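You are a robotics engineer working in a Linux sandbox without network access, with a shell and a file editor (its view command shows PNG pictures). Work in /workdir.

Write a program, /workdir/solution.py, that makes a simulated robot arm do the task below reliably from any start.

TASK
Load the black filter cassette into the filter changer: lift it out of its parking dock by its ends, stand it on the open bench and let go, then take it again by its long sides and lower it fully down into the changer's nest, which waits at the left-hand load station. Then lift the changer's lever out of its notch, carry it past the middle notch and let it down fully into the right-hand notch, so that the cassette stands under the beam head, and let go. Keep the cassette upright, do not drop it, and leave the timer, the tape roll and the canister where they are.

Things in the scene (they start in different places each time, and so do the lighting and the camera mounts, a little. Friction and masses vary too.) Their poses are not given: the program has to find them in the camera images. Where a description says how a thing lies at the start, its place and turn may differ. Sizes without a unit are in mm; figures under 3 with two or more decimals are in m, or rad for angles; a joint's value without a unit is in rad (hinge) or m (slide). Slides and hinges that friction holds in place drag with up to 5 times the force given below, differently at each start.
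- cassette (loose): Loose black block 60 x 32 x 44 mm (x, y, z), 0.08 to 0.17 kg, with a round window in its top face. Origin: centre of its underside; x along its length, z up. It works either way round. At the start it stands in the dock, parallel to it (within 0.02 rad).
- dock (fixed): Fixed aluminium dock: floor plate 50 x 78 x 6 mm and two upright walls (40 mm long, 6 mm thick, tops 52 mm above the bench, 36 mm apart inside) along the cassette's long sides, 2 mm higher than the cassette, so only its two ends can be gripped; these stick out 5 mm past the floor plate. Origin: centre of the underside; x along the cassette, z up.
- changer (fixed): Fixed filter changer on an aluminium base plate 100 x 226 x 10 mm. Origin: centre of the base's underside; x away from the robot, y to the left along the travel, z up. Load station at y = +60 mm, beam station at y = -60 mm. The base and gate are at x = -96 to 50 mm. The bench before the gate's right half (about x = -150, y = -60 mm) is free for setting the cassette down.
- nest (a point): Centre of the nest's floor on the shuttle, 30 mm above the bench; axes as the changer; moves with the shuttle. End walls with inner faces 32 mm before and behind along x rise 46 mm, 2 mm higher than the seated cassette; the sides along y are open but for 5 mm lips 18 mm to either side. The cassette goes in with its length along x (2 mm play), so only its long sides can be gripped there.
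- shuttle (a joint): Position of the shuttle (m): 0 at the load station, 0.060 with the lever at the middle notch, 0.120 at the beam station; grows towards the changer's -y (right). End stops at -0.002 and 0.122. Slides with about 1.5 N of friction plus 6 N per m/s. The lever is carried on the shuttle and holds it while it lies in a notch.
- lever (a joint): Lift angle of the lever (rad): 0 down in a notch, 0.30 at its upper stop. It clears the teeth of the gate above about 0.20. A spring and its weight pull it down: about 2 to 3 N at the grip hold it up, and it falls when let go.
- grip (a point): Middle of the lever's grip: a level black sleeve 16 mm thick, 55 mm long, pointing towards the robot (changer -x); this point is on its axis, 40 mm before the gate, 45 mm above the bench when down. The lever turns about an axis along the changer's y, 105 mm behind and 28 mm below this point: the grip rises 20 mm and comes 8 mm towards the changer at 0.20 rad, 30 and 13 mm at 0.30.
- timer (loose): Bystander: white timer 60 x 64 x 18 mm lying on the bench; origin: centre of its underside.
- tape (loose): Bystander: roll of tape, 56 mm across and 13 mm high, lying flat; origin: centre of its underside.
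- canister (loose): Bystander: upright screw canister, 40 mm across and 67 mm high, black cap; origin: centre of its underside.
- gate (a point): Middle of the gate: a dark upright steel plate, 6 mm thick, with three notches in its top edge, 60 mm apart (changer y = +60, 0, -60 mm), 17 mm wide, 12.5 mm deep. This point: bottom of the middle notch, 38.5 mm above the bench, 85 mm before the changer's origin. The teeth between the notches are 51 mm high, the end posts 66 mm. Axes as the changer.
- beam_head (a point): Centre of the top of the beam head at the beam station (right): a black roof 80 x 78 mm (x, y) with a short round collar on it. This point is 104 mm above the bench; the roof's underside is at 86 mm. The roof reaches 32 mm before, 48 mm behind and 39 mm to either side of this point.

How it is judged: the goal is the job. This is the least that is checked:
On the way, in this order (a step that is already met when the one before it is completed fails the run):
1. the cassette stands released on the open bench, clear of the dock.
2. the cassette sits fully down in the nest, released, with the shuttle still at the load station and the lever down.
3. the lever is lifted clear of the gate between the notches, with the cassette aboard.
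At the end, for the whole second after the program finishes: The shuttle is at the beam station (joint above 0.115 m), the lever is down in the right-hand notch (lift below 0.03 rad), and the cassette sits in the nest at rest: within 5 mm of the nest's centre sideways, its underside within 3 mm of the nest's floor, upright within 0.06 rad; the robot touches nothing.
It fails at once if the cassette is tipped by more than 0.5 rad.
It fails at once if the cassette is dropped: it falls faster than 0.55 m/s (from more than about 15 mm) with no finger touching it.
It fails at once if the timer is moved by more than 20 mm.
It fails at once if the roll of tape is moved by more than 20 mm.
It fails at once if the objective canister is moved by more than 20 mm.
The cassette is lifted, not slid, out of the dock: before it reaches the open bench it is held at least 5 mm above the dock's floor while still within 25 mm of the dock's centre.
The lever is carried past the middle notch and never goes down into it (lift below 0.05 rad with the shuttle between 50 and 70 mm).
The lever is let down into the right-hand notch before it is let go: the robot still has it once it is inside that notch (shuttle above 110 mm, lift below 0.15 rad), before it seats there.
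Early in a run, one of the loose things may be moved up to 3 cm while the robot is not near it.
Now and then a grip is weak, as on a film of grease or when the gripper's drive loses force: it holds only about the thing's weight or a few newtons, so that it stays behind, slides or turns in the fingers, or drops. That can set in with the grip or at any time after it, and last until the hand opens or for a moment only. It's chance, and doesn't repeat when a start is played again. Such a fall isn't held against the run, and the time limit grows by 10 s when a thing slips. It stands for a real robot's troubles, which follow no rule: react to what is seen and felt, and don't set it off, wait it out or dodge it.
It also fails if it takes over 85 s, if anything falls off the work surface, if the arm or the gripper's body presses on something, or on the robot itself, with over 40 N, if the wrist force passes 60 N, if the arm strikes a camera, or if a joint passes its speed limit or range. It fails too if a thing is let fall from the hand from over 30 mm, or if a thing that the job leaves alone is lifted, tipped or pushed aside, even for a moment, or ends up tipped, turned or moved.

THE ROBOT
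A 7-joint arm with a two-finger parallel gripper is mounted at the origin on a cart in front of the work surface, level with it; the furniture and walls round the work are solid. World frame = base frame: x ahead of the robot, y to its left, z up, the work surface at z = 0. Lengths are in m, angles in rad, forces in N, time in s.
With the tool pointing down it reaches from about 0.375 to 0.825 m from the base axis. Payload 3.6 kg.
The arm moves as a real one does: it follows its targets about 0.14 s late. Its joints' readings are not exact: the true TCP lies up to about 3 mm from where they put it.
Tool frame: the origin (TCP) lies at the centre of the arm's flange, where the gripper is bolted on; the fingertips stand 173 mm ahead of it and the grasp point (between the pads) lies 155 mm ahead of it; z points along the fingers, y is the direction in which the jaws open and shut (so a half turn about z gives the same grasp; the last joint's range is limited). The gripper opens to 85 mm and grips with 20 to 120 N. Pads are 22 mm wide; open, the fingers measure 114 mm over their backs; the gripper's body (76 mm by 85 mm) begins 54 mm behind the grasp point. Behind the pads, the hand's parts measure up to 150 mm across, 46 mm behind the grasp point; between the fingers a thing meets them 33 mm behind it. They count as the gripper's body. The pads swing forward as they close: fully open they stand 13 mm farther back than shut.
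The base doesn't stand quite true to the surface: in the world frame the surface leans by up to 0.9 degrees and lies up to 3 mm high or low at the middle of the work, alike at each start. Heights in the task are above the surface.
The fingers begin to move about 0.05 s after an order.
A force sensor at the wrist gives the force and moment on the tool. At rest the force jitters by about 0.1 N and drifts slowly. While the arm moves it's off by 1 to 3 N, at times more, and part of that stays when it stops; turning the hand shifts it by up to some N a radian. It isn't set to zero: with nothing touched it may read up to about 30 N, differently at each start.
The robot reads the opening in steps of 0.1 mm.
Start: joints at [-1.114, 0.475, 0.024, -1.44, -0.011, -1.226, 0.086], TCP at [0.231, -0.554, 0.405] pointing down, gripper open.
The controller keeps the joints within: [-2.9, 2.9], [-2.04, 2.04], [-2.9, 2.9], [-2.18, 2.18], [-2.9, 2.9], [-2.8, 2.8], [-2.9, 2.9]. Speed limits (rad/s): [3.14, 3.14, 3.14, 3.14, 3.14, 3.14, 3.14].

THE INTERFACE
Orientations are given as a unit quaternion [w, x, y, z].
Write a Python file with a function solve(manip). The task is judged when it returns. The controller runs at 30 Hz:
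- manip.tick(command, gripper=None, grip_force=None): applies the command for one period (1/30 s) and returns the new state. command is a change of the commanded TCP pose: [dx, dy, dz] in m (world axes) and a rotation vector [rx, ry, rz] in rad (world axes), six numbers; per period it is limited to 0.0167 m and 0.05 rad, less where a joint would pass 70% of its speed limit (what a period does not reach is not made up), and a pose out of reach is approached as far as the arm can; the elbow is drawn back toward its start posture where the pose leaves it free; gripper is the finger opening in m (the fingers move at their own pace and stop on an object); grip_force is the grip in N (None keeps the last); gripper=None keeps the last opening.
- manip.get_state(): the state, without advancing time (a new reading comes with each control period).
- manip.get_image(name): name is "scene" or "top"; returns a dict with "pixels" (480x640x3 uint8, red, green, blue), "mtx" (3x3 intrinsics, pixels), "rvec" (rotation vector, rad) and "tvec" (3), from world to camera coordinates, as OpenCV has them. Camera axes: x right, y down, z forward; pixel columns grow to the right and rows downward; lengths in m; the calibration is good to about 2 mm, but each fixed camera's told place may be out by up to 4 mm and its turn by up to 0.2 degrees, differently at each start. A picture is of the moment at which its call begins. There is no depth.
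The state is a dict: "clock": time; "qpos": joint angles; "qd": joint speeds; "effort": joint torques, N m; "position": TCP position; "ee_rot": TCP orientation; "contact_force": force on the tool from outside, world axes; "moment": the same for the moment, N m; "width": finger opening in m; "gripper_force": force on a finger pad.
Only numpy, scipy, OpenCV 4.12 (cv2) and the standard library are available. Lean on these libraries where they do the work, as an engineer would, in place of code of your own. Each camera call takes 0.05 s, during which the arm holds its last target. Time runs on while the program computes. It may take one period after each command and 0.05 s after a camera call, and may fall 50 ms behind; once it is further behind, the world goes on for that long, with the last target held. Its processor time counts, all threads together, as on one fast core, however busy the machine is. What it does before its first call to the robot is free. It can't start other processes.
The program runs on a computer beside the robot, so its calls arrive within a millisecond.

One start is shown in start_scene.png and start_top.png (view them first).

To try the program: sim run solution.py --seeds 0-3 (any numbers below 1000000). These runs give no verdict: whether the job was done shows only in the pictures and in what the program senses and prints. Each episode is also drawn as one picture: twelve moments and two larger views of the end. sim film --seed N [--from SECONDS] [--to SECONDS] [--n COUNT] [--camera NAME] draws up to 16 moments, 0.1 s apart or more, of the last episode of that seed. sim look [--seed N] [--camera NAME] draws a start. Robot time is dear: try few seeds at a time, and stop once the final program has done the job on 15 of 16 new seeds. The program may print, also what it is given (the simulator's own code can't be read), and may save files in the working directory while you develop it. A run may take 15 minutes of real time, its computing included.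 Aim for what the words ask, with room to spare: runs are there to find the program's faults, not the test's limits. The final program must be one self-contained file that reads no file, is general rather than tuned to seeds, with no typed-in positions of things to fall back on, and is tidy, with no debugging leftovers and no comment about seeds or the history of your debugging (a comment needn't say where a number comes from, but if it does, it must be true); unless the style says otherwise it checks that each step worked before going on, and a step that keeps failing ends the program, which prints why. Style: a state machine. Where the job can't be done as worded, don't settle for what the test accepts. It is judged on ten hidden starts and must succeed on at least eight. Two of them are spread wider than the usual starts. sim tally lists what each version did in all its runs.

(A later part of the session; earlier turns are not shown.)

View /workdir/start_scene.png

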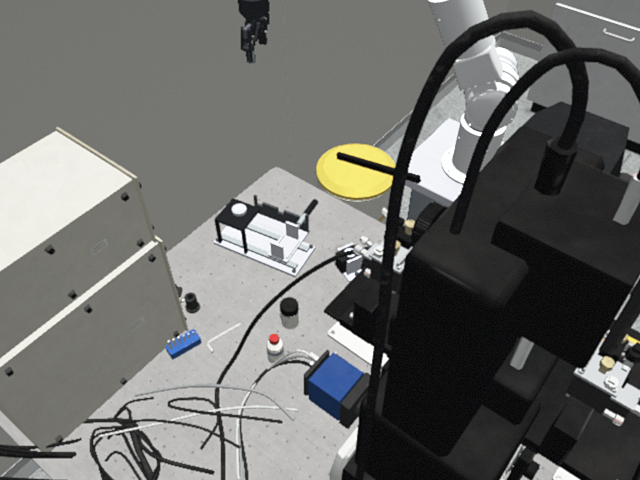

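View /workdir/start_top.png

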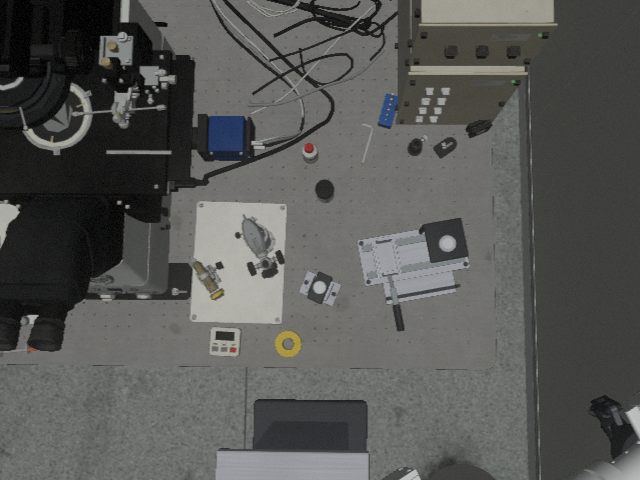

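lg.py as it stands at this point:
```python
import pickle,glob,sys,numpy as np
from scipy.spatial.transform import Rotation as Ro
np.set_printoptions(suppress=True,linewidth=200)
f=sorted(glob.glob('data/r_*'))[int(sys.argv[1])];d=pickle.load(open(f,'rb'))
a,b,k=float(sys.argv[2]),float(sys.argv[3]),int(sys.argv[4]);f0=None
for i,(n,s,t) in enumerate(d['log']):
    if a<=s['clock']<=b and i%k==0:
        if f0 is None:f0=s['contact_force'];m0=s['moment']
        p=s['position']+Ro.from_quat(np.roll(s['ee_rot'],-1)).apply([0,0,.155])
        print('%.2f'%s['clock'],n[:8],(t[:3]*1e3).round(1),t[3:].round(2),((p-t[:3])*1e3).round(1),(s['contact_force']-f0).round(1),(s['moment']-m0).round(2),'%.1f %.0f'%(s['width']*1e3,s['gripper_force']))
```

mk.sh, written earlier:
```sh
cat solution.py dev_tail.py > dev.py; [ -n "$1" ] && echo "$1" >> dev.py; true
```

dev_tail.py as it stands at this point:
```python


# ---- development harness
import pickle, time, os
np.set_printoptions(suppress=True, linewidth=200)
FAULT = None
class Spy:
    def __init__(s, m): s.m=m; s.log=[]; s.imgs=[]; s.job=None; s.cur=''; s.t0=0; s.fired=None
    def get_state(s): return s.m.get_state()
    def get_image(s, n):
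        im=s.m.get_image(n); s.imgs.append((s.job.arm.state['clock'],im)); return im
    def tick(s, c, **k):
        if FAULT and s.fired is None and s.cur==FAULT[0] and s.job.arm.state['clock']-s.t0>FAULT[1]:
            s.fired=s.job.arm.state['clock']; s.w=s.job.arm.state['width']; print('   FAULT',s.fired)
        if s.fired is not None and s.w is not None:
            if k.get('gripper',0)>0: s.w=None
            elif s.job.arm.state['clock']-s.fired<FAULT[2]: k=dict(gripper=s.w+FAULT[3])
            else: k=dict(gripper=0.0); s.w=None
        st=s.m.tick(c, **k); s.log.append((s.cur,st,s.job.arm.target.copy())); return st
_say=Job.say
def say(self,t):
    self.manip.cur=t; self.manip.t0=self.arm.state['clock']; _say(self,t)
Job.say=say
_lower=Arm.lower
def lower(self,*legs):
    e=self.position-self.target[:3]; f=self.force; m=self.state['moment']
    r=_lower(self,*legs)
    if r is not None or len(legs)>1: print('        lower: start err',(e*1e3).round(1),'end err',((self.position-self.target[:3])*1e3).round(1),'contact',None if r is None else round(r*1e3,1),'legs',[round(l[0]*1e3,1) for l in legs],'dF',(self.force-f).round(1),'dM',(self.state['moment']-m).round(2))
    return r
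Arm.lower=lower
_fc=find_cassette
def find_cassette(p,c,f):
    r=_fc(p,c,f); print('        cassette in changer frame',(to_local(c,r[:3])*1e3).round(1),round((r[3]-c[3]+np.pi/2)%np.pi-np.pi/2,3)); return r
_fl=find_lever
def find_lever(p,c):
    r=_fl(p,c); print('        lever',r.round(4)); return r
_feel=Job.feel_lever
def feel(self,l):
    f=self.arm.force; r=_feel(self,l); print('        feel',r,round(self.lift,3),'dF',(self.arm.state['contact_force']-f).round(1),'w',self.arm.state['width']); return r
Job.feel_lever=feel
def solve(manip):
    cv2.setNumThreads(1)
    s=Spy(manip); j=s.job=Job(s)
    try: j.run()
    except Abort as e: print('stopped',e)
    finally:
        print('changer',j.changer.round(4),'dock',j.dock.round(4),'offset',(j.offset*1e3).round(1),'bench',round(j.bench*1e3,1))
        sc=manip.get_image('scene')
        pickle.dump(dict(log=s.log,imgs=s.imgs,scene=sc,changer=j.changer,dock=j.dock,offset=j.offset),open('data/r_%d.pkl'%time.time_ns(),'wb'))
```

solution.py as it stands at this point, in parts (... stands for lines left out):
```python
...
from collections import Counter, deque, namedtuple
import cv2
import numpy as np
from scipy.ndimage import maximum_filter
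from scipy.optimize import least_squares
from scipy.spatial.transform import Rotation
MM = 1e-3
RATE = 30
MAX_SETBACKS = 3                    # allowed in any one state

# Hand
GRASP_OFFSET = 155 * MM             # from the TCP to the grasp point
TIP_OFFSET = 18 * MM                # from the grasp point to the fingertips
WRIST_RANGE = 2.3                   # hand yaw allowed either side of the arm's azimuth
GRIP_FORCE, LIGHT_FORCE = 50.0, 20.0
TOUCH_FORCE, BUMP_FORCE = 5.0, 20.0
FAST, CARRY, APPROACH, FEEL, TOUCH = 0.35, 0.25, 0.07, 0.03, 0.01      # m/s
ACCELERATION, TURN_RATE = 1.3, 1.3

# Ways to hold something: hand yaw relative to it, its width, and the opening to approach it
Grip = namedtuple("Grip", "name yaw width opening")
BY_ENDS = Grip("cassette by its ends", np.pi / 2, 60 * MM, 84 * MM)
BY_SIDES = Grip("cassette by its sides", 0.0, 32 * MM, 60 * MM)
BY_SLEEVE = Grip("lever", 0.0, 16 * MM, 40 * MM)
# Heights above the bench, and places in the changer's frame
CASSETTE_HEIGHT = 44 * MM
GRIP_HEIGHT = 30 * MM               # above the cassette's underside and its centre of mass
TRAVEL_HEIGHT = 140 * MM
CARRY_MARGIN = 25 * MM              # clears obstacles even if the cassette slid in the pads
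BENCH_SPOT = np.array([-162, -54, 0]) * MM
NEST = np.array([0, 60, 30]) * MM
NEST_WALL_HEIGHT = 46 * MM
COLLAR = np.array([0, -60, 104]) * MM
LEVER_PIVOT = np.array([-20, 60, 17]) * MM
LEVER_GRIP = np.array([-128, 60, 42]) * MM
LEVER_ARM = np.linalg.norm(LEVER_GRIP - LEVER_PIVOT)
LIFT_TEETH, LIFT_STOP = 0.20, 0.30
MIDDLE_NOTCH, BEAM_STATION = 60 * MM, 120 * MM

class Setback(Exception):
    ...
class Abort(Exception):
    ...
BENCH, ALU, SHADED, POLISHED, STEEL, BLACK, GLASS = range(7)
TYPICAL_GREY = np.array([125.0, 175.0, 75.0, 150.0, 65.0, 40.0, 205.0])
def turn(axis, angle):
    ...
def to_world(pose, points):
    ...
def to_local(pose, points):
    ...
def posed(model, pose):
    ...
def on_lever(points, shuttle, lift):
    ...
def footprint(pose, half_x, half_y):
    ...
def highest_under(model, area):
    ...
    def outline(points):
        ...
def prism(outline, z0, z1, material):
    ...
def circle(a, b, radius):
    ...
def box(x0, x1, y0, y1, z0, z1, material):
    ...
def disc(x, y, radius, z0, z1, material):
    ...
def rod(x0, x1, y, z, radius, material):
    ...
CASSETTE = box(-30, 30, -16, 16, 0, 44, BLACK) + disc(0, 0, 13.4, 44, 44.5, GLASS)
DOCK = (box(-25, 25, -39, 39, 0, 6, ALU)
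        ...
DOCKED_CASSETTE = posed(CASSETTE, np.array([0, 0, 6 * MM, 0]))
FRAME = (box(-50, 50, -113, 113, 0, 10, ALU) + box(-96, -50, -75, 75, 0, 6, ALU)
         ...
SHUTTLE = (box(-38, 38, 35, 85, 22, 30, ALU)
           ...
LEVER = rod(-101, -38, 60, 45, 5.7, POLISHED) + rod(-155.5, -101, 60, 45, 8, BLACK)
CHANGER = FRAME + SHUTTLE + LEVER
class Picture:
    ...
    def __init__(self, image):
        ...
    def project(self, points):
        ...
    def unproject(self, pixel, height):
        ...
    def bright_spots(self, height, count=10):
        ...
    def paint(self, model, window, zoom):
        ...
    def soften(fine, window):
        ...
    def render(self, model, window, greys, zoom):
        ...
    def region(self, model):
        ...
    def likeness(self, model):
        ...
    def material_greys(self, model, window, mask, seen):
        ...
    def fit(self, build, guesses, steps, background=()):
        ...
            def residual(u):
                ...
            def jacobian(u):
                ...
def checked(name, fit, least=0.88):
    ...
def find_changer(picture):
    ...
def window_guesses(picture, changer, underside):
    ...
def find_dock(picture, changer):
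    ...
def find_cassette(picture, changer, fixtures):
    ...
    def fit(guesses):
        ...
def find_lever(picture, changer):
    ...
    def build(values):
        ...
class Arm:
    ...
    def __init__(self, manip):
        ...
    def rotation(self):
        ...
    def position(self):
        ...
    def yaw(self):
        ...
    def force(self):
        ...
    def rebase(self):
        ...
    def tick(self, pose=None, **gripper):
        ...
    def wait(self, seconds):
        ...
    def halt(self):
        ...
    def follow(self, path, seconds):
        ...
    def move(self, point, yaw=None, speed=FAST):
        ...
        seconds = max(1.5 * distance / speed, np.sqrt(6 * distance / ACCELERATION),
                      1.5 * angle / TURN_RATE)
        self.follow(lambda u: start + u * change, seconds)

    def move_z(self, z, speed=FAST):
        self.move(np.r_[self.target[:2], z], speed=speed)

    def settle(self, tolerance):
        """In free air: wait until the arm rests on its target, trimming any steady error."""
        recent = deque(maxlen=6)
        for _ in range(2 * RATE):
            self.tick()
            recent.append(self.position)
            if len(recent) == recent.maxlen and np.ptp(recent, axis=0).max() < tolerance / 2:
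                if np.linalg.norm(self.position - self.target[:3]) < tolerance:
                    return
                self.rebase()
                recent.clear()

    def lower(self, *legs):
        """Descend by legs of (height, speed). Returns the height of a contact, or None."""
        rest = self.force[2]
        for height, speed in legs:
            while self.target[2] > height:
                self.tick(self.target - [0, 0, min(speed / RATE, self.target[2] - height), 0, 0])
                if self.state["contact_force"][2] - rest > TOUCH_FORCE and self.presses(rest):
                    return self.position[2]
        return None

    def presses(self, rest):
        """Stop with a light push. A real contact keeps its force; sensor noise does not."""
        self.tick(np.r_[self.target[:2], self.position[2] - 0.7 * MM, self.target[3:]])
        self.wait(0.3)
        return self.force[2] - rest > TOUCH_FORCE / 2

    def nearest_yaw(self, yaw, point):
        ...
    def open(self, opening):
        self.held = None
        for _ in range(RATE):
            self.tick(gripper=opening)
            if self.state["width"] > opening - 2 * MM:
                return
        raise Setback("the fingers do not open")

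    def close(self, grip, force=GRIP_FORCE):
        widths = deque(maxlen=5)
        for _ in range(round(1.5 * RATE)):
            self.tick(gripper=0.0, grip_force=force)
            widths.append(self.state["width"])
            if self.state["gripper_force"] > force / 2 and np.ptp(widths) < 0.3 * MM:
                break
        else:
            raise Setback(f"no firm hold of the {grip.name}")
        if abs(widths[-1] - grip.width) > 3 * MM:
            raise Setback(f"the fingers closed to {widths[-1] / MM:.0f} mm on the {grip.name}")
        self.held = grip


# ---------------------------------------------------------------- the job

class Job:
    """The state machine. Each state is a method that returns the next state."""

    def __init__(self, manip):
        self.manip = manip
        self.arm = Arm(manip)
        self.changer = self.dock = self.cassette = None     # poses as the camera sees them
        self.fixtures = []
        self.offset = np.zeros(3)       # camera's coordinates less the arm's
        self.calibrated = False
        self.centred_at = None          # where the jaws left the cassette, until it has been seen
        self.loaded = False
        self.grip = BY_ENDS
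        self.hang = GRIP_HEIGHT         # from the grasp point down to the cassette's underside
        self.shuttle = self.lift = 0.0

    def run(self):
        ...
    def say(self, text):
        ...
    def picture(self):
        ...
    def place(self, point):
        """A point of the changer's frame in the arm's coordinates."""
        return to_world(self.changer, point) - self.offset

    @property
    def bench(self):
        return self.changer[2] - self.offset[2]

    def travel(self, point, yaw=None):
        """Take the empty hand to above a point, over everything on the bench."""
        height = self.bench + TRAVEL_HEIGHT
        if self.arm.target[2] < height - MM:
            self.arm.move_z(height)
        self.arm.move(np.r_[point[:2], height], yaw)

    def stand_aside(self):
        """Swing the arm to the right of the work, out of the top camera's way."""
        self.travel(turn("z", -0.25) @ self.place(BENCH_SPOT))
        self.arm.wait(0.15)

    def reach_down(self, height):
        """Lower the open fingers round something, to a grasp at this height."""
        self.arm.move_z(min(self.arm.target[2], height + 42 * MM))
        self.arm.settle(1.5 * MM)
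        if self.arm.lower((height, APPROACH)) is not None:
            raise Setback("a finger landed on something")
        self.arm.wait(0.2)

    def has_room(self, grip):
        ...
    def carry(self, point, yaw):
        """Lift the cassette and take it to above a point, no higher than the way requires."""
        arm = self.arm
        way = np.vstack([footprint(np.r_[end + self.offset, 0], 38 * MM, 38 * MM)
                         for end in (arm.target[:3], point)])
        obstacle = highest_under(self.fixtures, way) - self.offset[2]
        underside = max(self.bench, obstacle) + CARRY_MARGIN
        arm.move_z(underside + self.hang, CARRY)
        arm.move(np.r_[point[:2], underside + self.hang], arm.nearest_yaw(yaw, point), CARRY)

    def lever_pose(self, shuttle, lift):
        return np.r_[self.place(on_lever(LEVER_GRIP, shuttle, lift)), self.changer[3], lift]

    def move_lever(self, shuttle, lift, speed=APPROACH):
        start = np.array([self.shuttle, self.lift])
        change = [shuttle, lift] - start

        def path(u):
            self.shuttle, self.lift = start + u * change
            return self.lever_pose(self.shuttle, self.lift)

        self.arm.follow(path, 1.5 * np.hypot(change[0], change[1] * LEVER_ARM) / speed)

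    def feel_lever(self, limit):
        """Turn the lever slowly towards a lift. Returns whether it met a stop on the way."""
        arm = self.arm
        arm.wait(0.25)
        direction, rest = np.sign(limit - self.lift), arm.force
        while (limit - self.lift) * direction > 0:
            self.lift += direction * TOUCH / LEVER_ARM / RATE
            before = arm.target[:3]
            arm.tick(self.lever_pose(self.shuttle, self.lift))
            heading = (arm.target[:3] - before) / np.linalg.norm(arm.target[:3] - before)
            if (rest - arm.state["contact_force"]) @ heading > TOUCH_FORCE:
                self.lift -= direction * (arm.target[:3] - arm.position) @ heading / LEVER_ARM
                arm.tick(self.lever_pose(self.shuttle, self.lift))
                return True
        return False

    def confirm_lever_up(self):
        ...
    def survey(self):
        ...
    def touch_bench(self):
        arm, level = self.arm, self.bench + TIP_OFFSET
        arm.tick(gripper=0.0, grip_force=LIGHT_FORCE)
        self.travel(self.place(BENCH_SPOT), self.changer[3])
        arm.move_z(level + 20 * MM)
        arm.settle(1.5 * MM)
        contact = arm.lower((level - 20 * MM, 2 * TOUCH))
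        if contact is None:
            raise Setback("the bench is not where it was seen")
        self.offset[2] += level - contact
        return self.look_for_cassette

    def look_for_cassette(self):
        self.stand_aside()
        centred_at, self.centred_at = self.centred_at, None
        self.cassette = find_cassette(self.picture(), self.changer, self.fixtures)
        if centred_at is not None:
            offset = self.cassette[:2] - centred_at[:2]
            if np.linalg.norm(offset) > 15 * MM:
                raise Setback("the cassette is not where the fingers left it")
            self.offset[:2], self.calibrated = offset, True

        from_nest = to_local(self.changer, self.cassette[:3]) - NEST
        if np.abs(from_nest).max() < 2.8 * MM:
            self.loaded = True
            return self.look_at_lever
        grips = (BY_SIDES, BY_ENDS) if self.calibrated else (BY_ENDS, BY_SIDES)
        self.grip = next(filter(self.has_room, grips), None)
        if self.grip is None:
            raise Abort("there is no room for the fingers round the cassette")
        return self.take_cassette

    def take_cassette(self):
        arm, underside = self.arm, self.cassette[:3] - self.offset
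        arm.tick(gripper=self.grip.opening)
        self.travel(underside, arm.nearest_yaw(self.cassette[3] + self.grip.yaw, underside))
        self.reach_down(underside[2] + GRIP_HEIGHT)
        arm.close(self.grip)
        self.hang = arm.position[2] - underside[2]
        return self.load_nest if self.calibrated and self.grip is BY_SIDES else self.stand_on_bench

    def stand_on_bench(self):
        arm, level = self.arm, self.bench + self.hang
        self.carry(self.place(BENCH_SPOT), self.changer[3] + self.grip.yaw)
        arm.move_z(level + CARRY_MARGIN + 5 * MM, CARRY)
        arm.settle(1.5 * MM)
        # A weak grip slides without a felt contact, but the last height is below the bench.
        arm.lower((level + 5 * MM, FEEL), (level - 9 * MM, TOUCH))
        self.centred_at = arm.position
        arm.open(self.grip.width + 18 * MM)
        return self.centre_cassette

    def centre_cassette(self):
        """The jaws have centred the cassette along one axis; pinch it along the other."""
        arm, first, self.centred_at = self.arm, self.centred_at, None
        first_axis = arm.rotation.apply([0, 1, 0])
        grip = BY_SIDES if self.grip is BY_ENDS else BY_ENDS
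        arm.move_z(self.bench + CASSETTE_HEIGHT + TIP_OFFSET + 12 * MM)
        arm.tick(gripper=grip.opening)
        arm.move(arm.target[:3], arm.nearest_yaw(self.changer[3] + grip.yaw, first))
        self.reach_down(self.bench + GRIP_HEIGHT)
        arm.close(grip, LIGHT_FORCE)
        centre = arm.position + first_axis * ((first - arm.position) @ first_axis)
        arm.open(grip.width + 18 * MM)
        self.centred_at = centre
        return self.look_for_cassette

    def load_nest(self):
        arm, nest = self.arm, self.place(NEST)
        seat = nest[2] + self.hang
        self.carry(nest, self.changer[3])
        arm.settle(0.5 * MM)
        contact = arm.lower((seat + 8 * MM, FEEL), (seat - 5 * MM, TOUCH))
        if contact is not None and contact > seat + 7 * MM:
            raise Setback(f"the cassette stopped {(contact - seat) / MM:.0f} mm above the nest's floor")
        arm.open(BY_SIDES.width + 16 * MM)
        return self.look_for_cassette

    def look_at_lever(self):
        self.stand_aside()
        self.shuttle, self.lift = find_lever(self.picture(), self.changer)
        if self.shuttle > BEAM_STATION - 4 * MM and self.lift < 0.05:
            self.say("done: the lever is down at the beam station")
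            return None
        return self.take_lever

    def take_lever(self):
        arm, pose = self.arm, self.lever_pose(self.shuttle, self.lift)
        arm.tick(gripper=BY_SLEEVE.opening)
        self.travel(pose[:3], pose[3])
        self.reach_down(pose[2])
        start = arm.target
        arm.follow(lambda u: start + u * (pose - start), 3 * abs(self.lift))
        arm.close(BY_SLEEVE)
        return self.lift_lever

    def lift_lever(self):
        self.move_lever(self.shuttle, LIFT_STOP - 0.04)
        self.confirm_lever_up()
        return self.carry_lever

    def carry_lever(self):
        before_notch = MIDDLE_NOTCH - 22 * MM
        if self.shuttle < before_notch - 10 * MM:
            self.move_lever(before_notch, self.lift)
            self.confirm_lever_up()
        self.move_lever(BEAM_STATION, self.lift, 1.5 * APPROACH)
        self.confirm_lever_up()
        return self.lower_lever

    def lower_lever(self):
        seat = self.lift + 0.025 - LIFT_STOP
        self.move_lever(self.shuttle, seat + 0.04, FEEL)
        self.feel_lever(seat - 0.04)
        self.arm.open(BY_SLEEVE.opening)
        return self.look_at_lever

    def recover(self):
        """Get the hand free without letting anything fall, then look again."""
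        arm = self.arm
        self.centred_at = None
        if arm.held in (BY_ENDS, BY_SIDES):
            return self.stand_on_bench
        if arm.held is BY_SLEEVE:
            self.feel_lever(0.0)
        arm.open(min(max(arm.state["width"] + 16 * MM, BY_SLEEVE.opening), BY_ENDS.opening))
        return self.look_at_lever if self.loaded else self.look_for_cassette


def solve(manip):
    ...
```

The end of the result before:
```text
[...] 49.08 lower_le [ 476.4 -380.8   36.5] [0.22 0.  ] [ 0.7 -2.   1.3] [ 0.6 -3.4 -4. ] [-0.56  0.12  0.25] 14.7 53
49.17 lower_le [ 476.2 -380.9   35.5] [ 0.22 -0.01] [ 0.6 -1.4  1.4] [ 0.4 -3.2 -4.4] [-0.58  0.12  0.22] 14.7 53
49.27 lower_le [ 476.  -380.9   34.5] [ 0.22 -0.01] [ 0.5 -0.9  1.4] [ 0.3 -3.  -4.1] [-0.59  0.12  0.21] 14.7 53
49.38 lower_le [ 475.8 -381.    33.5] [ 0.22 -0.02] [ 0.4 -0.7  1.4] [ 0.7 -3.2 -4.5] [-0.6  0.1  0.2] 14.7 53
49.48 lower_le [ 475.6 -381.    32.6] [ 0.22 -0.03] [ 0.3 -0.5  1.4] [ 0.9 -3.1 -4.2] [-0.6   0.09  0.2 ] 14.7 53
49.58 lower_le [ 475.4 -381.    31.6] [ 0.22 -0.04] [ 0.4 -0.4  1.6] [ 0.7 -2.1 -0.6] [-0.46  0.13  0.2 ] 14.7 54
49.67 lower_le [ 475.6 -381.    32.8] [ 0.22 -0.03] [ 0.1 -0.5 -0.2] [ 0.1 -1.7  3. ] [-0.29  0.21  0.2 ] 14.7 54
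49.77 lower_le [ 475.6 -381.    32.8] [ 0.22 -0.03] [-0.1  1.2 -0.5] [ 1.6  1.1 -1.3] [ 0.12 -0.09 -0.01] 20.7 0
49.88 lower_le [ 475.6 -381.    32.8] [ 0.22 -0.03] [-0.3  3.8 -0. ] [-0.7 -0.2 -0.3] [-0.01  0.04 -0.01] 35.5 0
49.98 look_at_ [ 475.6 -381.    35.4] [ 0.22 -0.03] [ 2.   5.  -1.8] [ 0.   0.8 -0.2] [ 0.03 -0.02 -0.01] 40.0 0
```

```bash
cd /workdir; python3 lg.py -1 30.5 35 3; python3 - <<'E'
s=open('solution.py').read()
def rep(a,b):
    global s
    assert a in s,a
    s=s.replace(a,b)
def between(a,b,new):
    global s
    i=s.index(a);j=s.index(b,i);s=s[:i]+new+s[j:]
rep("FAST, CARRY, APPROACH, FEEL, TOUCH = 0.35, 0.25, 0.07, 0.03, 0.01      # m/s","FAST, CARRY, SLIDE, APPROACH, FEEL, TOUCH = 0.35, 0.25, 0.09, 0.045, 0.03, 0.01     # m/s")
rep("speed=APPROACH):\n        start = np.array([self.shuttle","speed=SLIDE):\n        start = np.array([self.shuttle")
rep("self.move_lever(BEAM_STATION, self.lift, 1.5 * APPROACH)","self.move_lever(BEAM_STATION + 0.5 * MM, self.lift)")
between("    def settle(","    def lower(",'''    def rest(self, limit, stillness):
        """Wait, for limit seconds at most, until the arm has stopped creeping."""
        recent = deque(maxlen=8)
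        for _ in range(round(limit * RATE)):
            self.tick()
            recent.append(self.position)
            if len(recent) == recent.maxlen and np.ptp(recent, axis=0).max() < stillness:
                return

    def settle(self, tolerance):
        """In free air: wait until the arm stays on its target, trimming a lasting error."""
        for _ in range(2):
            on_target = 0
            for _ in range(round(1.2 * RATE)):
                self.tick()
                near = np.linalg.norm(self.position - self.target[:3]) < tolerance
                on_target = on_target + 1 if near else 0
                if on_target == 4:
                    return
            self.rest(0.6, tolerance / 2)
            self.rebase()

''')
rep("""self.position[2] - 0.7 * MM, self.target[3:]])
        self.wait(0.3)""","""self.position[2] - 0.2 * MM, self.target[3:]])
        self.wait(0.2)""")
rep("""        arm.settle(1.5 * MM)
        contact = arm.lower((level - 20""","""        arm.rest(2.0, 0.15 * MM)
        arm.rebase()
        contact = arm.lower((level - 20""")
rep("        self.arm.settle(1.5 * MM)\n","        self.arm.settle(2 * MM)\n")
rep("        arm.settle(1.5 * MM)\n","        arm.settle(3 * MM)\n")
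between("    def close(","# ---------------------------------------------------------------- the job",'''    def pinch(self, grip, force):
        """Close until the fingers stop, and check that they stopped on the right thing."""
        widths = deque(maxlen=6)
        for _ in range(round(1.5 * RATE)):
            self.tick(gripper=0.0, grip_force=force)
            widths.append(self.state["width"])
            if widths[-1] < grip.width + 3 * MM and np.ptp(widths) < 0.3 * MM:
                break
        if abs(widths[-1] - grip.width) > 3 * MM:
            raise Setback(f"the fingers closed to {widths[-1] / MM:.0f} mm on the {grip.name}")

    def grasp(self, grip):
        self.pinch(grip, GRIP_FORCE)
        if self.state["gripper_force"] < GRIP_FORCE / 2:
            raise Setback(f"no firm hold of the {grip.name}")
        self.held = grip


''')
rep("arm.close(self.grip)","arm.grasp(self.grip)");rep("arm.close(BY_SLEEVE)","arm.grasp(BY_SLEEVE)")
rep("        arm.close(grip, LIGHT_FORCE)\n","        arm.pinch(grip, LIGHT_FORCE)\n        arm.rest(0.6, 0.3 * MM)\n")
rep("grip = BY_SIDES if self.grip is BY_ENDS else BY_ENDS","grip = BY_ENDS if self.by_sides else BY_SIDES")
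rep("self.calibrated and self.grip is BY_SIDES","self.calibrated and self.by_sides")
rep("""    def travel(self""","""    @property
    def by_sides(self):
        return self.grip.width == BY_SIDES.width

    def cassette_seated(self):
        return np.abs(to_local(self.changer, self.cassette[:3]) - NEST).max() < NEST_PLAY + 0.8 * MM

    def lever_home(self):
        return self.shuttle > BEAM_STATION - 4 * MM and self.lift < 0.05

    def travel(self""")
between("    def look_for_cassette(","    def take_cassette(",'''    def look_for_cassette(self):
        self.see_cassette()
        if self.calibrated and self.cassette_seated():
            self.loaded = True
            return self.look_at_lever
        return self.choose_grip

    def choose_grip(self):
        """The grip that is due, opened less or swapped for the other one if room is short."""
        order = (BY_SIDES, BY_ENDS) if self.calibrated else (BY_ENDS, BY_SIDES)
        options = [grip._replace(opening=grip.opening - less * MM) for grip in order for less in (0, 6, 12)]
        self.grip = next(filter(self.has_room, options), options[2])
        return self.take_cassette

''')
rep("""    def reach_down(""","""    def see_cassette(self):
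        self.stand_aside()
        self.cassette = find_cassette(self.picture(), self.changer, self.fixtures)

    def see_lever(self):
        self.stand_aside()
        self.shuttle, self.lift = find_lever(self.picture(), self.changer)

    def reach_down(""")
rep("        self.centred_at = arm.position\n","        self.left_at = arm.position\n")
rep("arm, first, self.centred_at = self.arm, self.centred_at, None\n","arm = self.arm\n")
rep("grip.yaw, first))","grip.yaw, self.left_at))")
rep("""        centre = arm.position + first_axis * ((first - arm.position) @ first_axis)
        arm.open(grip.width + 18 * MM)
        self.centred_at = centre
        return self.look_for_cassette
""","""        self.left_at = arm.position + first_axis * ((self.left_at - arm.position) @ first_axis)
        arm.open(grip.width + 18 * MM)
        return self.calibrate

    def calibrate(self):
        self.see_cassette()
        offset = self.cassette[:2] - self.left_at[:2]
        if np.linalg.norm(offset) > 15 * MM:
            raise Setback("the cassette is not where the fingers left it")
        self.offset[:2], self.calibrated = offset, True
        return self.choose_grip
""")
rep("self.centred_at = None          # where the jaws left the cassette, until it has been seen","self.left_at = None             # where the jaws left the cassette, in the arm's coordinates")
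rep("        self.centred_at = None\n","")
between("    def load_nest(","    def take_lever(",'''    def load_nest(self):
        """Lower the cassette; if it lands on an end wall or a lip, try a little to either side."""
        arm, aim = self.arm, NEST.copy()
        seat = self.place(NEST)[2] + self.hang
        nudges = [iter((NUDGE, -NUDGE)), iter((NUDGE, -NUDGE))]
        self.carry(self.place(NEST), self.changer[3])
        while True:
            short = self.insert(seat)
            if short < LEAN_ALLOWANCE:
                break
            on_wall, near_floor = short > NEST_WALL_HEIGHT - LEAN_ALLOWANCE, short < 13 * MM
            axis = 0 if on_wall else 1
            nudge = next(nudges[axis], None) if on_wall or near_floor else None
            if nudge is None:
                if near_floor:          # no lip is that wide: the cassette hangs low in the pads
                    break
                raise Setback(f"the cassette stopped {short / MM:.0f} mm above the nest's floor")
            aim[axis] = NEST[axis] + nudge
            arm.move_z(seat + short + 3 * MM)
            arm.move(np.r_[self.place(aim)[:2], arm.target[2]])
        arm.open(BY_SIDES.width + 16 * MM)
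        return self.check_nest

    def check_nest(self):
        self.see_cassette()
        if not self.cassette_seated():
            raise Setback("the cassette does not sit in the nest")
        self.loaded = True
        return self.look_at_lever

    def look_at_lever(self):
        self.see_lever()
        return self.check_lever if self.lever_home() else self.take_lever

''')
rep("""    def lever_pose(""",'''    def insert(self, seat):
        """Descend into the nest, steadying the arm above the walls and again above the lips.

        Returns how far above the seat the cassette was stopped.
        """
        walls = seat + NEST_WALL_HEIGHT
        stages = ([(walls + 7 * MM, FEEL)],
                  [(walls - 2 * MM, 1.5 * TOUCH), (seat + 11 * MM, FEEL)],
                  [(seat - LEAN_ALLOWANCE, TOUCH)])
        for legs in stages:
            if self.arm.target[2] > legs[-1][0]:
                self.arm.settle(2 * MM if legs is stages[0] else 0.6 * MM)
                contact = self.arm.lower(*legs)
                if contact is not None:
                    return contact - seat
        return 0.0

    def lever_pose(''')
rep("NEST_WALL_HEIGHT = 46 * MM\n","""NEST_WALL_HEIGHT, NEST_PLAY, NUDGE = 46 * MM, 2 * MM, 2.5 * MM
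LEAN_ALLOWANCE = 5 * MM             # height error from the bench's lean and the arm's readings
""")
rep("""        self.feel_lever(seat - 0.04)
        self.arm.open(BY_SLEEVE.opening)
        return self.look_at_lever
""","""        self.feel_lever(seat - 0.07)
        self.arm.open(BY_SLEEVE.opening)
        return self.check_lever

    def check_lever(self):
        self.see_lever()
        if not self.lever_home():
            raise Setback("the lever is not down in the right-hand notch")
        self.say("done")
        return None
""")
rep("""        if arm.held in (BY_ENDS, BY_SIDES):""","""        if arm.held is self.grip:""")
rep("""            self.feel_lever(0.0)
""","""            self.shuttle = NEST[1] - to_local(self.changer, arm.position + self.offset)[1]
            self.feel_lever(0.0)
""")
open('solution.py','w').write(s)
s=open('dev_tail.py').read()
rep("if r is not None or len(legs)>1:","if r is not None or self.held:")
rep("[round(l[0]*1e3,1) for","[float(round(l[0]*1e3,1)) for")
open('dev_tail.py','w').write(s)
E
sh mk.sh; sim run dev.py --seeds 2-5
```

```text
30.58 load_nes [ 574.6 -235.5  140.8] [0.22 0.  ] [-4.4 -2.9  1.5] [0. 0. 0.] [0. 0. 0.] 31.3 50
30.68 load_nes [ 574.6 -235.5  140.8] [0.22 0.  ] [-1.   0.4  0.6] [-0.5  0.4 -0.4] [-0.    0.02  0.  ] 31.3 50
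30.78 load_nes [ 574.6 -235.5  140.8] [0.22 0.  ] [-0.3  0.7  0.1] [-1.1 -0.2 -0.3] [-0.04  0.04 -0.  ] 31.3 50
30.88 load_nes [ 574.6 -235.5  140.8] [0.22 0.  ] [-0.2  0.6 -0.2] [-0.8 -0.3 -0.2] [-0.04  0.03 -0.  ] 31.3 50
30.98 load_nes [ 574.6 -235.5  140.8] [0.22 0.  ] [-0.1  0.6 -0.4] [-0.7 -0.5 -0.4] [-0.04  0.04 -0.  ] 31.3 50
31.08 load_nes [ 574.6 -235.5  140.8] [0.22 0.  ] [-0.1  0.6 -0.5] [-0.7  0.1 -0.6] [-0.02  0.03 -0.  ] 31.3 50
31.18 load_nes [ 574.6 -235.5  140.8] [0.22 0.  ] [-0.1  0.1 -0.3] [-0.8 -0.2 -0.4] [-0.04  0.04 -0.  ] 31.3 50
31.28 load_nes [ 574.6 -235.5  140.8] [0.22 0.  ] [-0.2 -0.2 -0.1] [-1.  -0.6 -0.4] [-0.04  0.04 -0.  ] 31.3 50
31.38 load_nes [ 574.6 -235.5  140.8] [0.22 0.  ] [-0.2 -0.4  0. ] [-0.9 -0.8 -0.4] [-0.04  0.04 -0.  ] 31.3 50
31.48 load_nes [ 574.6 -235.5  138.8] [0.22 0.  ] [-0.2 -0.4  2.1] [-1.1 -0.1 -0.1] [-0.04  0.04 -0.  ] 31.3 50
31.58 load_nes [ 574.6 -235.5  135.8] [0.22 0.  ] [-0.2 -0.5  3.9] [-1.3 -0.4 -0.5] [-0.03  0.06 -0.01] 31.3 50
31.68 load_nes [ 574.6 -235.5  132.8] [0.22 0.  ] [ 1.1 -0.8  5. ] [-1.1 -0.4 -0.7] [-0.04  0.04 -0.  ] 31.3 50
31.78 load_nes [ 574.6 -235.5  129.8] [0.22 0.  ] [ 1.3 -0.8  5. ] [-0.9 -0.3 -0.3] [-0.04  0.05 -0.  ] 31.3 50
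31.88 load_nes [ 574.6 -235.5  126.8] [0.22 0.  ] [ 0.7 -0.6  4.5] [-1.1 -0.5 -0.4] [-0.04  0.05  0.  ] 31.3 50
31.98 load_nes [ 574.6 -235.5  123.8] [0.22 0.  ] [ 0.3 -0.4  4.3] [-0.9 -0.2 -0.6] [-0.04  0.04 -0.  ] 31.3 50
32.08 load_nes [ 574.6 -235.5  120.8] [0.22 0.  ] [ 0.1 -0.3  4.1] [-1.  -0.4 -1. ] [-0.05  0.05 -0.  ] 31.3 50
32.18 load_nes [ 574.6 -235.5  117.8] [0.22 0.  ] [-0.  -0.3  4. ] [-1.1 -0.3 -0.5] [-0.03  0.04 -0.01] 31.3 50
32.28 load_nes [ 574.6 -235.5  114.8] [0.22 0.  ] [-0.1 -0.3  4. ] [-1.  -0.5 -0.4] [-0.04  0.04 -0.01] 31.3 50
32.38 load_nes [ 574.6 -235.5  111.8] [0.22 0.  ] [-0.1 -0.2  4. ] [-0.9 -0.1 -0.7] [-0.03  0.03  0.  ] 31.3 50
32.48 load_nes [ 574.6 -235.5  108.8] [0.22 0.  ] [-0.1 -0.2  3.9] [-1.4 -0.2 -0.6] [-0.04  0.04  0.  ] 31.3 50
32.58 load_nes [ 574.6 -235.5  105.8] [0.22 0.  ] [-0.2 -0.2  3.9] [-1.1 -0.4 -0.5] [-0.05  0.05 -0.  ] 31.3 50
32.68 load_nes [ 574.6 -235.5  102.8] [0.22 0.  ] [-0.2 -0.2  3.9] [-1.1 -0.5 -0.4] [-0.04  0.03 -0.  ] 31.3 50
32.78 load_nes [ 574.6 -235.5   99.8] [0.22 0.  ] [-0.2 -0.2  3.9] [-1.3 -0.2 -0.1] [-0.04  0.04  0.  ] 31.3 50
32.88 load_nes [ 574.6 -235.5   96.8] [0.22 0.  ] [-0.2 -0.2  3.9] [-0.9 -0.1 -0. ] [-0.04  0.04 -0.01] 31.3 50
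32.98 load_nes [ 574.6 -235.5   93.8] [0.22 0.  ] [-0.2 -0.2  3.9] [-1.1 -0.3  0.1] [-0.04  0.03 -0.01] 31.3 50
33.08 load_nes [ 574.6 -235.5   90.8] [0.22 0.  ] [-0.2 -0.2  3.9] [-1.3 -0.7 -0.3] [-0.05  0.04 -0.  ] 31.3 50
33.18 load_nes [ 574.6 -235.5   87.8] [0.22 0.  ] [-0.2 -0.2  3.9] [-0.8 -0.5  0. ] [-0.05  0.03 -0.01] 31.3 50
33.28 load_nes [ 574.6 -235.5   84.8] [0.22 0.  ] [-0.2 -0.2  3.9] [-0.5 -0.6 -0.2] [-0.04  0.03 -0.01] 31.3 50
33.38 load_nes [ 574.6 -235.5   81.8] [0.22 0.  ] [-0.2 -0.2  3.9] [-1.3 -0.6 -0.6] [-0.04  0.03 -0.01] 31.3 50
33.48 load_nes [ 574.6 -235.5   78.8] [0.22 0.  ] [-0.2 -0.2  3.9] [-1.3 -0.4 -0.5] [-0.04  0.04 -0.  ] 31.3 50
33.58 load_nes [ 574.6 -235.5   75.8] [0.22 0.  ] [-0.2 -0.2  3.9] [-1.4 -0.1 -0.3] [-0.05  0.04 -0.01] 31.3 50
33.68 load_nes [ 574.6 -235.5   72.8] [0.22 0.  ] [-0.2 -0.2  3.9] [-0.8 -0.2 -0.1] [-0.04  0.04  0.  ] 31.3 50
33.78 load_nes [ 574.6 -235.5   69.8] [0.22 0.  ] [-0.2 -0.2  3.9] [-0.7 -0.4 -0.5] [-0.04  0.05 -0.  ] 31.3 50
33.88 load_nes [ 574.6 -235.5   66.8] [0.22 0.  ] [-0.2 -0.2  3.9] [-1.4 -0.7 -0.4] [-0.04  0.04 -0.  ] 31.3 50
33.98 load_nes [ 574.6 -235.5   63.8] [0.22 0.  ] [-0.2 -0.2  3.9] [-0.9 -0.6 -0.6] [-0.04  0.04 -0.01] 31.3 50
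34.08 load_nes [ 574.6 -235.5   61.5] [0.22 0.  ] [-0.2 -0.2  3.2] [-1.1 -0.3 -0.7] [-0.04  0.04  0.  ] 31.3 50
34.18 load_nes [ 574.6 -235.5   60.5] [0.22 0.  ] [-0.3 -0.2  1.7] [-1.  -0.4 -0.7] [-0.04  0.04  0.  ] 31.3 50
34.28 load_nes [ 574.6 -235.5   59.5] [0.22 0.  ] [-0.2 -0.2  1.4] [-1.2 -0.5 -0.4] [-0.04  0.03 -0.  ] 31.3 50
34.38 load_nes [ 574.6 -235.5   58.5] [0.22 0.  ] [-0.2 -0.2  1.3] [-1.2 -0.7 -0.3] [-0.04  0.04 -0.  ] 31.3 50
34.48 load_nes [ 574.6 -235.5   57.5] [0.22 0.  ] [-0.2 -0.2  1.3] [-1.  -0.6 -0.3] [-0.04  0.04 -0.01] 31.3 50
34.58 load_nes [ 574.6 -235.5   56.5] [0.22 0.  ] [-0.2 -0.2  1.3] [-1.1 -0.5  0. ] [-0.04  0.03 -0.  ] 31.3 50
34.68 load_nes [ 574.6 -235.5   55.5] [0.22 0.  ] [-0.2 -0.2  1.3] [-1.  -0.5 -0.3] [-0.04  0.04 -0.  ] 31.3 50
34.78 load_nes [ 574.6 -235.5   55.7] [0.22 0.  ] [-0.2 -0.2  0.7] [-0.9  0.1  7.3] [ 0.19  0.02 -0.01] 31.3 51
34.88 load_nes [ 574.6 -235.5   55.7] [0.22 0.  ] [-0.2 -0.2  0.7] [-0.9  0.3  7.4] [ 0.19 -0.01 -0.02] 31.3 51
34.98 load_nes [ 574.6 -235.5   55.7] [0.22 0.  ] [-0.2 -0.2  0.7] [-0.7  0.   6.8] [ 0.14 -0.01 -0.02] 31.3 51
seed 2: ran (52.02 s, 0.87 s of it while the program computed)
  peaks (forces smoothed over 0.04 s; joint_speed as a share of its limit): {'wrist_N': 21.37, 'joint_speed': 0.58}
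  printed:
      0.0 s  survey
      0.0 s  touch_bench
            lower: start err [-4.  -2.1  0.4] end err [-0.2  0.1  0.2] contact 12.5 legs [-4.7] dF [-0.7  1.3  9. ] dM [ 0.07 -0.06 -0.01]
      5.6 s  look_for_cassette
            cassette in changer frame [-118.2  214.2    6. ] 0.008
      7.3 s  choose_grip
      7.3 s  take_cassette
     11.7 s  stand_on_bench
     11.9 s  stand_on_bench failed: bumped into something
     11.9 s  recover
     11.9 s  stand_on_bench
            lower: start err [0.6 0.7 0.6] end err [-0.   0.2  0.2] contact 21.4 legs [29.3, 15.3] dF [ 1.4  0.7 13.1] dM [ 0.16  0.06 -0.01]
     17.1 s  centre_cassette
     22.2 s  calibrate
            cassette in changer frame [-157.   -50.9    0. ] -0.005
     23.9 s  choose_grip
     23.9 s  take_cassette
     27.3 s  load_nest
            lower: start err [-0.2  1.   0.3] end err [-0.2 -0.1  4. ] contact None legs [107.7] dF [-0.2 -0.1  0.2] dM [ 0.02 -0.    0.01]
            lower: start err [-0.3 -0.4  0.1] end err [-0.2 -0.   4. ] contact None legs [98.7, 65.7] dF [-0.3  0.   0.3] dM [-0.02  0.   -0.01]
            lower: start err [-0.2  0.1  0.1] end err [-0.2  0.1  0.2] contact 57.1 legs [49.7] dF [0.2 0.5 8.4] dM [ 0.22 -0.07 -0.01]
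     34.2 s  check_nest
            cassette in changer frame [ 0.3 59.9 30. ] -0.009
     36.4 s  look_at_lever
            lever [-0.  0.]
     36.9 s  take_lever
     40.5 s  lift_lever
            feel True 0.308 dF [-5.6  0.3 -4.9] w 0.014715
     42.4 s  carry_lever
            feel True 0.307 dF [-0.1 -0.9 -8. ] w 0.014715
            feel True 0.303 dF [ 0.9 -0.1 -8.7] w 0.014715
     46.4 s  lower_lever
            feel True -0.017 dF [-0.4  1.   7.4] w 0.014715
     49.0 s  check_lever
            lever [0.1219 0.0193]
     50.6 s  done
    changer [ 0.5899 -0.2776 -0.0027 -0.164 ] dock [ 0.5085 -0.047  -0.0027 -0.1386] offset [5.4 2.2 2.8] bench -5.5
seed 3: ran (50.85 s, 0.9 s of it while the program computed)
  peaks (forces smoothed over 0.04 s; joint_speed as a share of its limit): {'wrist_N': 16.38, 'joint_speed': 0.42}
  printed:
      0.0 s  survey
      0.0 s  touch_bench
            lower: start err [-3.9 -2.1  0.4] end err [-0.1  0.1  0.3] contact 13.0 legs [-6.9] dF [0.  0.6 6.8] dM [ 0.05 -0.04 -0.  ]
      5.6 s  look_for_cassette
            cassette in changer frame [-112.4  140.     6. ] -0.825
      7.3 s  choose_grip
      7.3 s  take_cassette
     11.4 s  stand_on_bench
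            lower: start err [1.  0.5 0.9] end err [-1.2  0.6  0.2] contact 23.2 legs [29.9, 15.9] dF [0.  0.6 6.1] dM [ 0.13 -0.06  0.02]
     16.1 s  centre_cassette
     20.9 s  calibrate
            cassette in changer frame [-162.6  -55.9    0. ] -0.004
     22.6 s  choose_grip
     22.6 s  take_cassette
     26.0 s  load_nest
            lower: start err [-0.3  0.5  0.4] end err [-0.1  0.   4. ] contact None legs [108.3] dF [-0.3 -0.2  0.6] dM [ 0.01 -0.   -0.  ]
            lower: start err [-0.1  0.   0.2] end err [-0.1  0.2  3.9] contact None legs [99.3, 66.3] dF [-0.1  0.2  0. ] dM [0.   0.01 0.01]
            lower: start err [-0.1  0.2  0.1] end err [-0.2 -0.1  0.2] contact 57.9 legs [50.3] dF [-0.3  0.6  6.7] dM [ 0.25 -0.02  0.01]
     33.0 s  check_nest
            cassette in changer frame [ 0.2 60.4 30. ] -0.002
     35.2 s  look_at_lever
            lever [0.0002 0.0033]
     35.7 s  take_lever
     39.4 s  lift_lever
            feel True 0.302 dF [-4.3  1.5 -4.1] w 0.014715
     41.2 s  carry_lever
            feel True 0.301 dF [-0.4 -0.7 -7.1] w 0.014715
            feel True 0.295 dF [-1.1 -0.5 -5.9] w 0.014715
     45.4 s  lower_lever
            feel True -0.017 dF [-1.   0.3  6.7] w 0.014715
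     47.7 s  check_lever
            lever [0.1215 0.0115]
     49.5 s  done
    changer [ 0.6369 -0.2508 -0.0049  0.0609] dock [ 0.5163 -0.1177 -0.0049 -0.7678] offset [ 0.7 -2.6  0. ] bench -5.0
seed 4: ran (50.01 s, 0.86 s of it while the program computed)
  peaks (forces smoothed over 0.04 s; joint_speed as a share of its limit): {'wrist_N': 17.41, 'joint_speed': 0.36}
  printed:
      0.0 s  survey
      0.0 s  touch_bench
            lower: start err [-4.1 -2.   0.4] end err [-0.2  0.1  0.2] contact 12.9 legs [-10.3] dF [-0.4  0.9  7.8] dM [ 0.05 -0.04  0.01]
      5.4 s  look_for_cassette
            cassette in changer frame [-101.1  149.5    6. ] -0.578
      7.0 s  choose_grip
      7.0 s  take_cassette
     11.1 s  stand_on_bench
            lower: start err [ 0.8 -0.   0.9] end err [-0.9  0.3  0.1] contact 22.3 legs [29.7, 15.7] dF [-0.2  0.9  7.6] dM [ 0.07 -0.09  0.02]
     15.9 s  centre_cassette
     20.7 s  calibrate
            cassette in changer frame [-166.5  -49.2    0. ] -0.013
     22.4 s  choose_grip
     22.4 s  take_cassette
     25.8 s  load_nest
            lower: start err [0.2 1.2 0.2] end err [ 0.2 -0.1  4.2] contact None legs [108.1] dF [-0.2  0.   0.2] dM [0.01 0.   0.  ]
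            lower: start err [-0.1  0.   0.2] end err [-0.2  0.1  4. ] contact None legs [99.1, 66.1] dF [-0.2  0.1  0.3] dM [ 0.01 -0.    0.01]
            lower: start err [-0.2  0.1  0.1] end err [-0.2  0.  -0.1] contact 57.0 legs [50.1] dF [-0.2 -0.2  3.7] dM [ 0.09  0.02 -0.01]
     32.4 s  check_nest
            cassette in changer frame [ 0.4 59.4 30. ] -0.014
     34.5 s  look_at_lever
            lever [0.0001 0.0036]
     35.0 s  take_lever
     38.6 s  lift_lever
            feel True 0.3 dF [-2.7  1.3 -5.7] w 0.014715
     40.4 s  carry_lever
            feel True 0.299 dF [-0.1 -1.3 -7.7] w 0.014715
            feel True 0.295 dF [ 0.5  0.2 -7.9] w 0.014715
     44.6 s  lower_lever
            feel True -0.019 dF [-1.   1.3  6.6] w 0.014715
     46.9 s  check_lever
            lever [0.1186 0.0145]
     48.6 s  done
    changer [ 0.599  -0.2476 -0.0083 -0.1701] dock [ 0.5246 -0.0828 -0.0083 -0.7491] offset [-2.8  5.3 -3.2] bench -5.1
seed 5: ran (50.65 s, 0.9 s of it while the program computed)
  peaks (forces smoothed over 0.04 s; joint_speed as a share of its limit): {'wrist_N': 16.32, 'joint_speed': 0.35}
  printed:
      0.0 s  survey
      0.0 s  touch_bench
            lower: start err [-3.9 -2.1  0.4] end err [-0.2  0.1  0.2] contact 12.7 legs [-8.4] dF [0.2 0.8 6.6] dM [ 0.05 -0.06 -0.02]
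      5.5 s  look_for_cassette
            cassette in changer frame [-154.8  176.9    6. ] -0.426
      7.2 s  choose_grip
      7.2 s  take_cassette
     11.3 s  stand_on_bench
            lower: start err [0.4 0.2 0.7] end err [-0.5  0.1 -0.1] contact 22.3 legs [29.6, 15.6] dF [-0.1  0.4  4.6] dM [ 0.07 -0.15  0.01]
     16.1 s  centre_cassette
     20.9 s  calibrate
            cassette in changer frame [-162.7  -51.6    0. ] -0.01
     22.6 s  choose_grip
     22.6 s  take_cassette
     26.0 s  load_nest
            lower: start err [-0.2  1.2  0.3] end err [-0.2  0.1  4. ] contact None legs [108.0] dF [ 0.1  0.1 -0.1] dM [ 0.03 -0.01 -0.01]
            lower: start err [-0.2  0.1  0.1] end err [-0.2  0.1  3.9] contact None legs [99.0, 66.0] dF [ 0.  -0.1  0.4] dM [ 0.01  0.   -0.01]
            lower: start err [-0.2  0.1  0.1] end err [-0.2  0.1  0.2] contact 57.5 legs [50.0] dF [-0.2  0.8  9.2] dM [ 0.3  -0.07  0.01]
     32.9 s  check_nest
            cassette in changer frame [ 0.5 59.6 30. ] 0.001
     35.1 s  look_at_lever
            lever [0.     0.0025]
     35.6 s  take_lever
     39.3 s  lift_lever
            feel True 0.301 dF [-4.6  0.5 -4.7] w 0.014715
     41.0 s  carry_lever
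            feel True 0.298 dF [ 1.4 -1.8 -7.6] w 0.014715
            feel True 0.294 dF [ 0.  -0.2 -6.7] w 0.014715
     45.1 s  lower_lever
            feel True -0.019 dF [-1.6  1.1  8. ] w 0.014715
     47.5 s  check_lever
            lever [0.1214 0.0109]
     49.2 s  done
    changer [ 0.6037 -0.2589 -0.0064 -0.0764] dock [ 0.4632 -0.0711 -0.0064 -0.4946] offset [-0.   2.2 -1.1] bench -5.3
seed 2 drawn, picture: /workdir/pics/film_22_2.png
seed 3 drawn, picture: /workdir/pics/film_22_3.png
seed 4 drawn, picture: /workdir/pics/film_22_4.png
seed 5 drawn, picture: /workdir/pics/film_22_5.png
4 run
```

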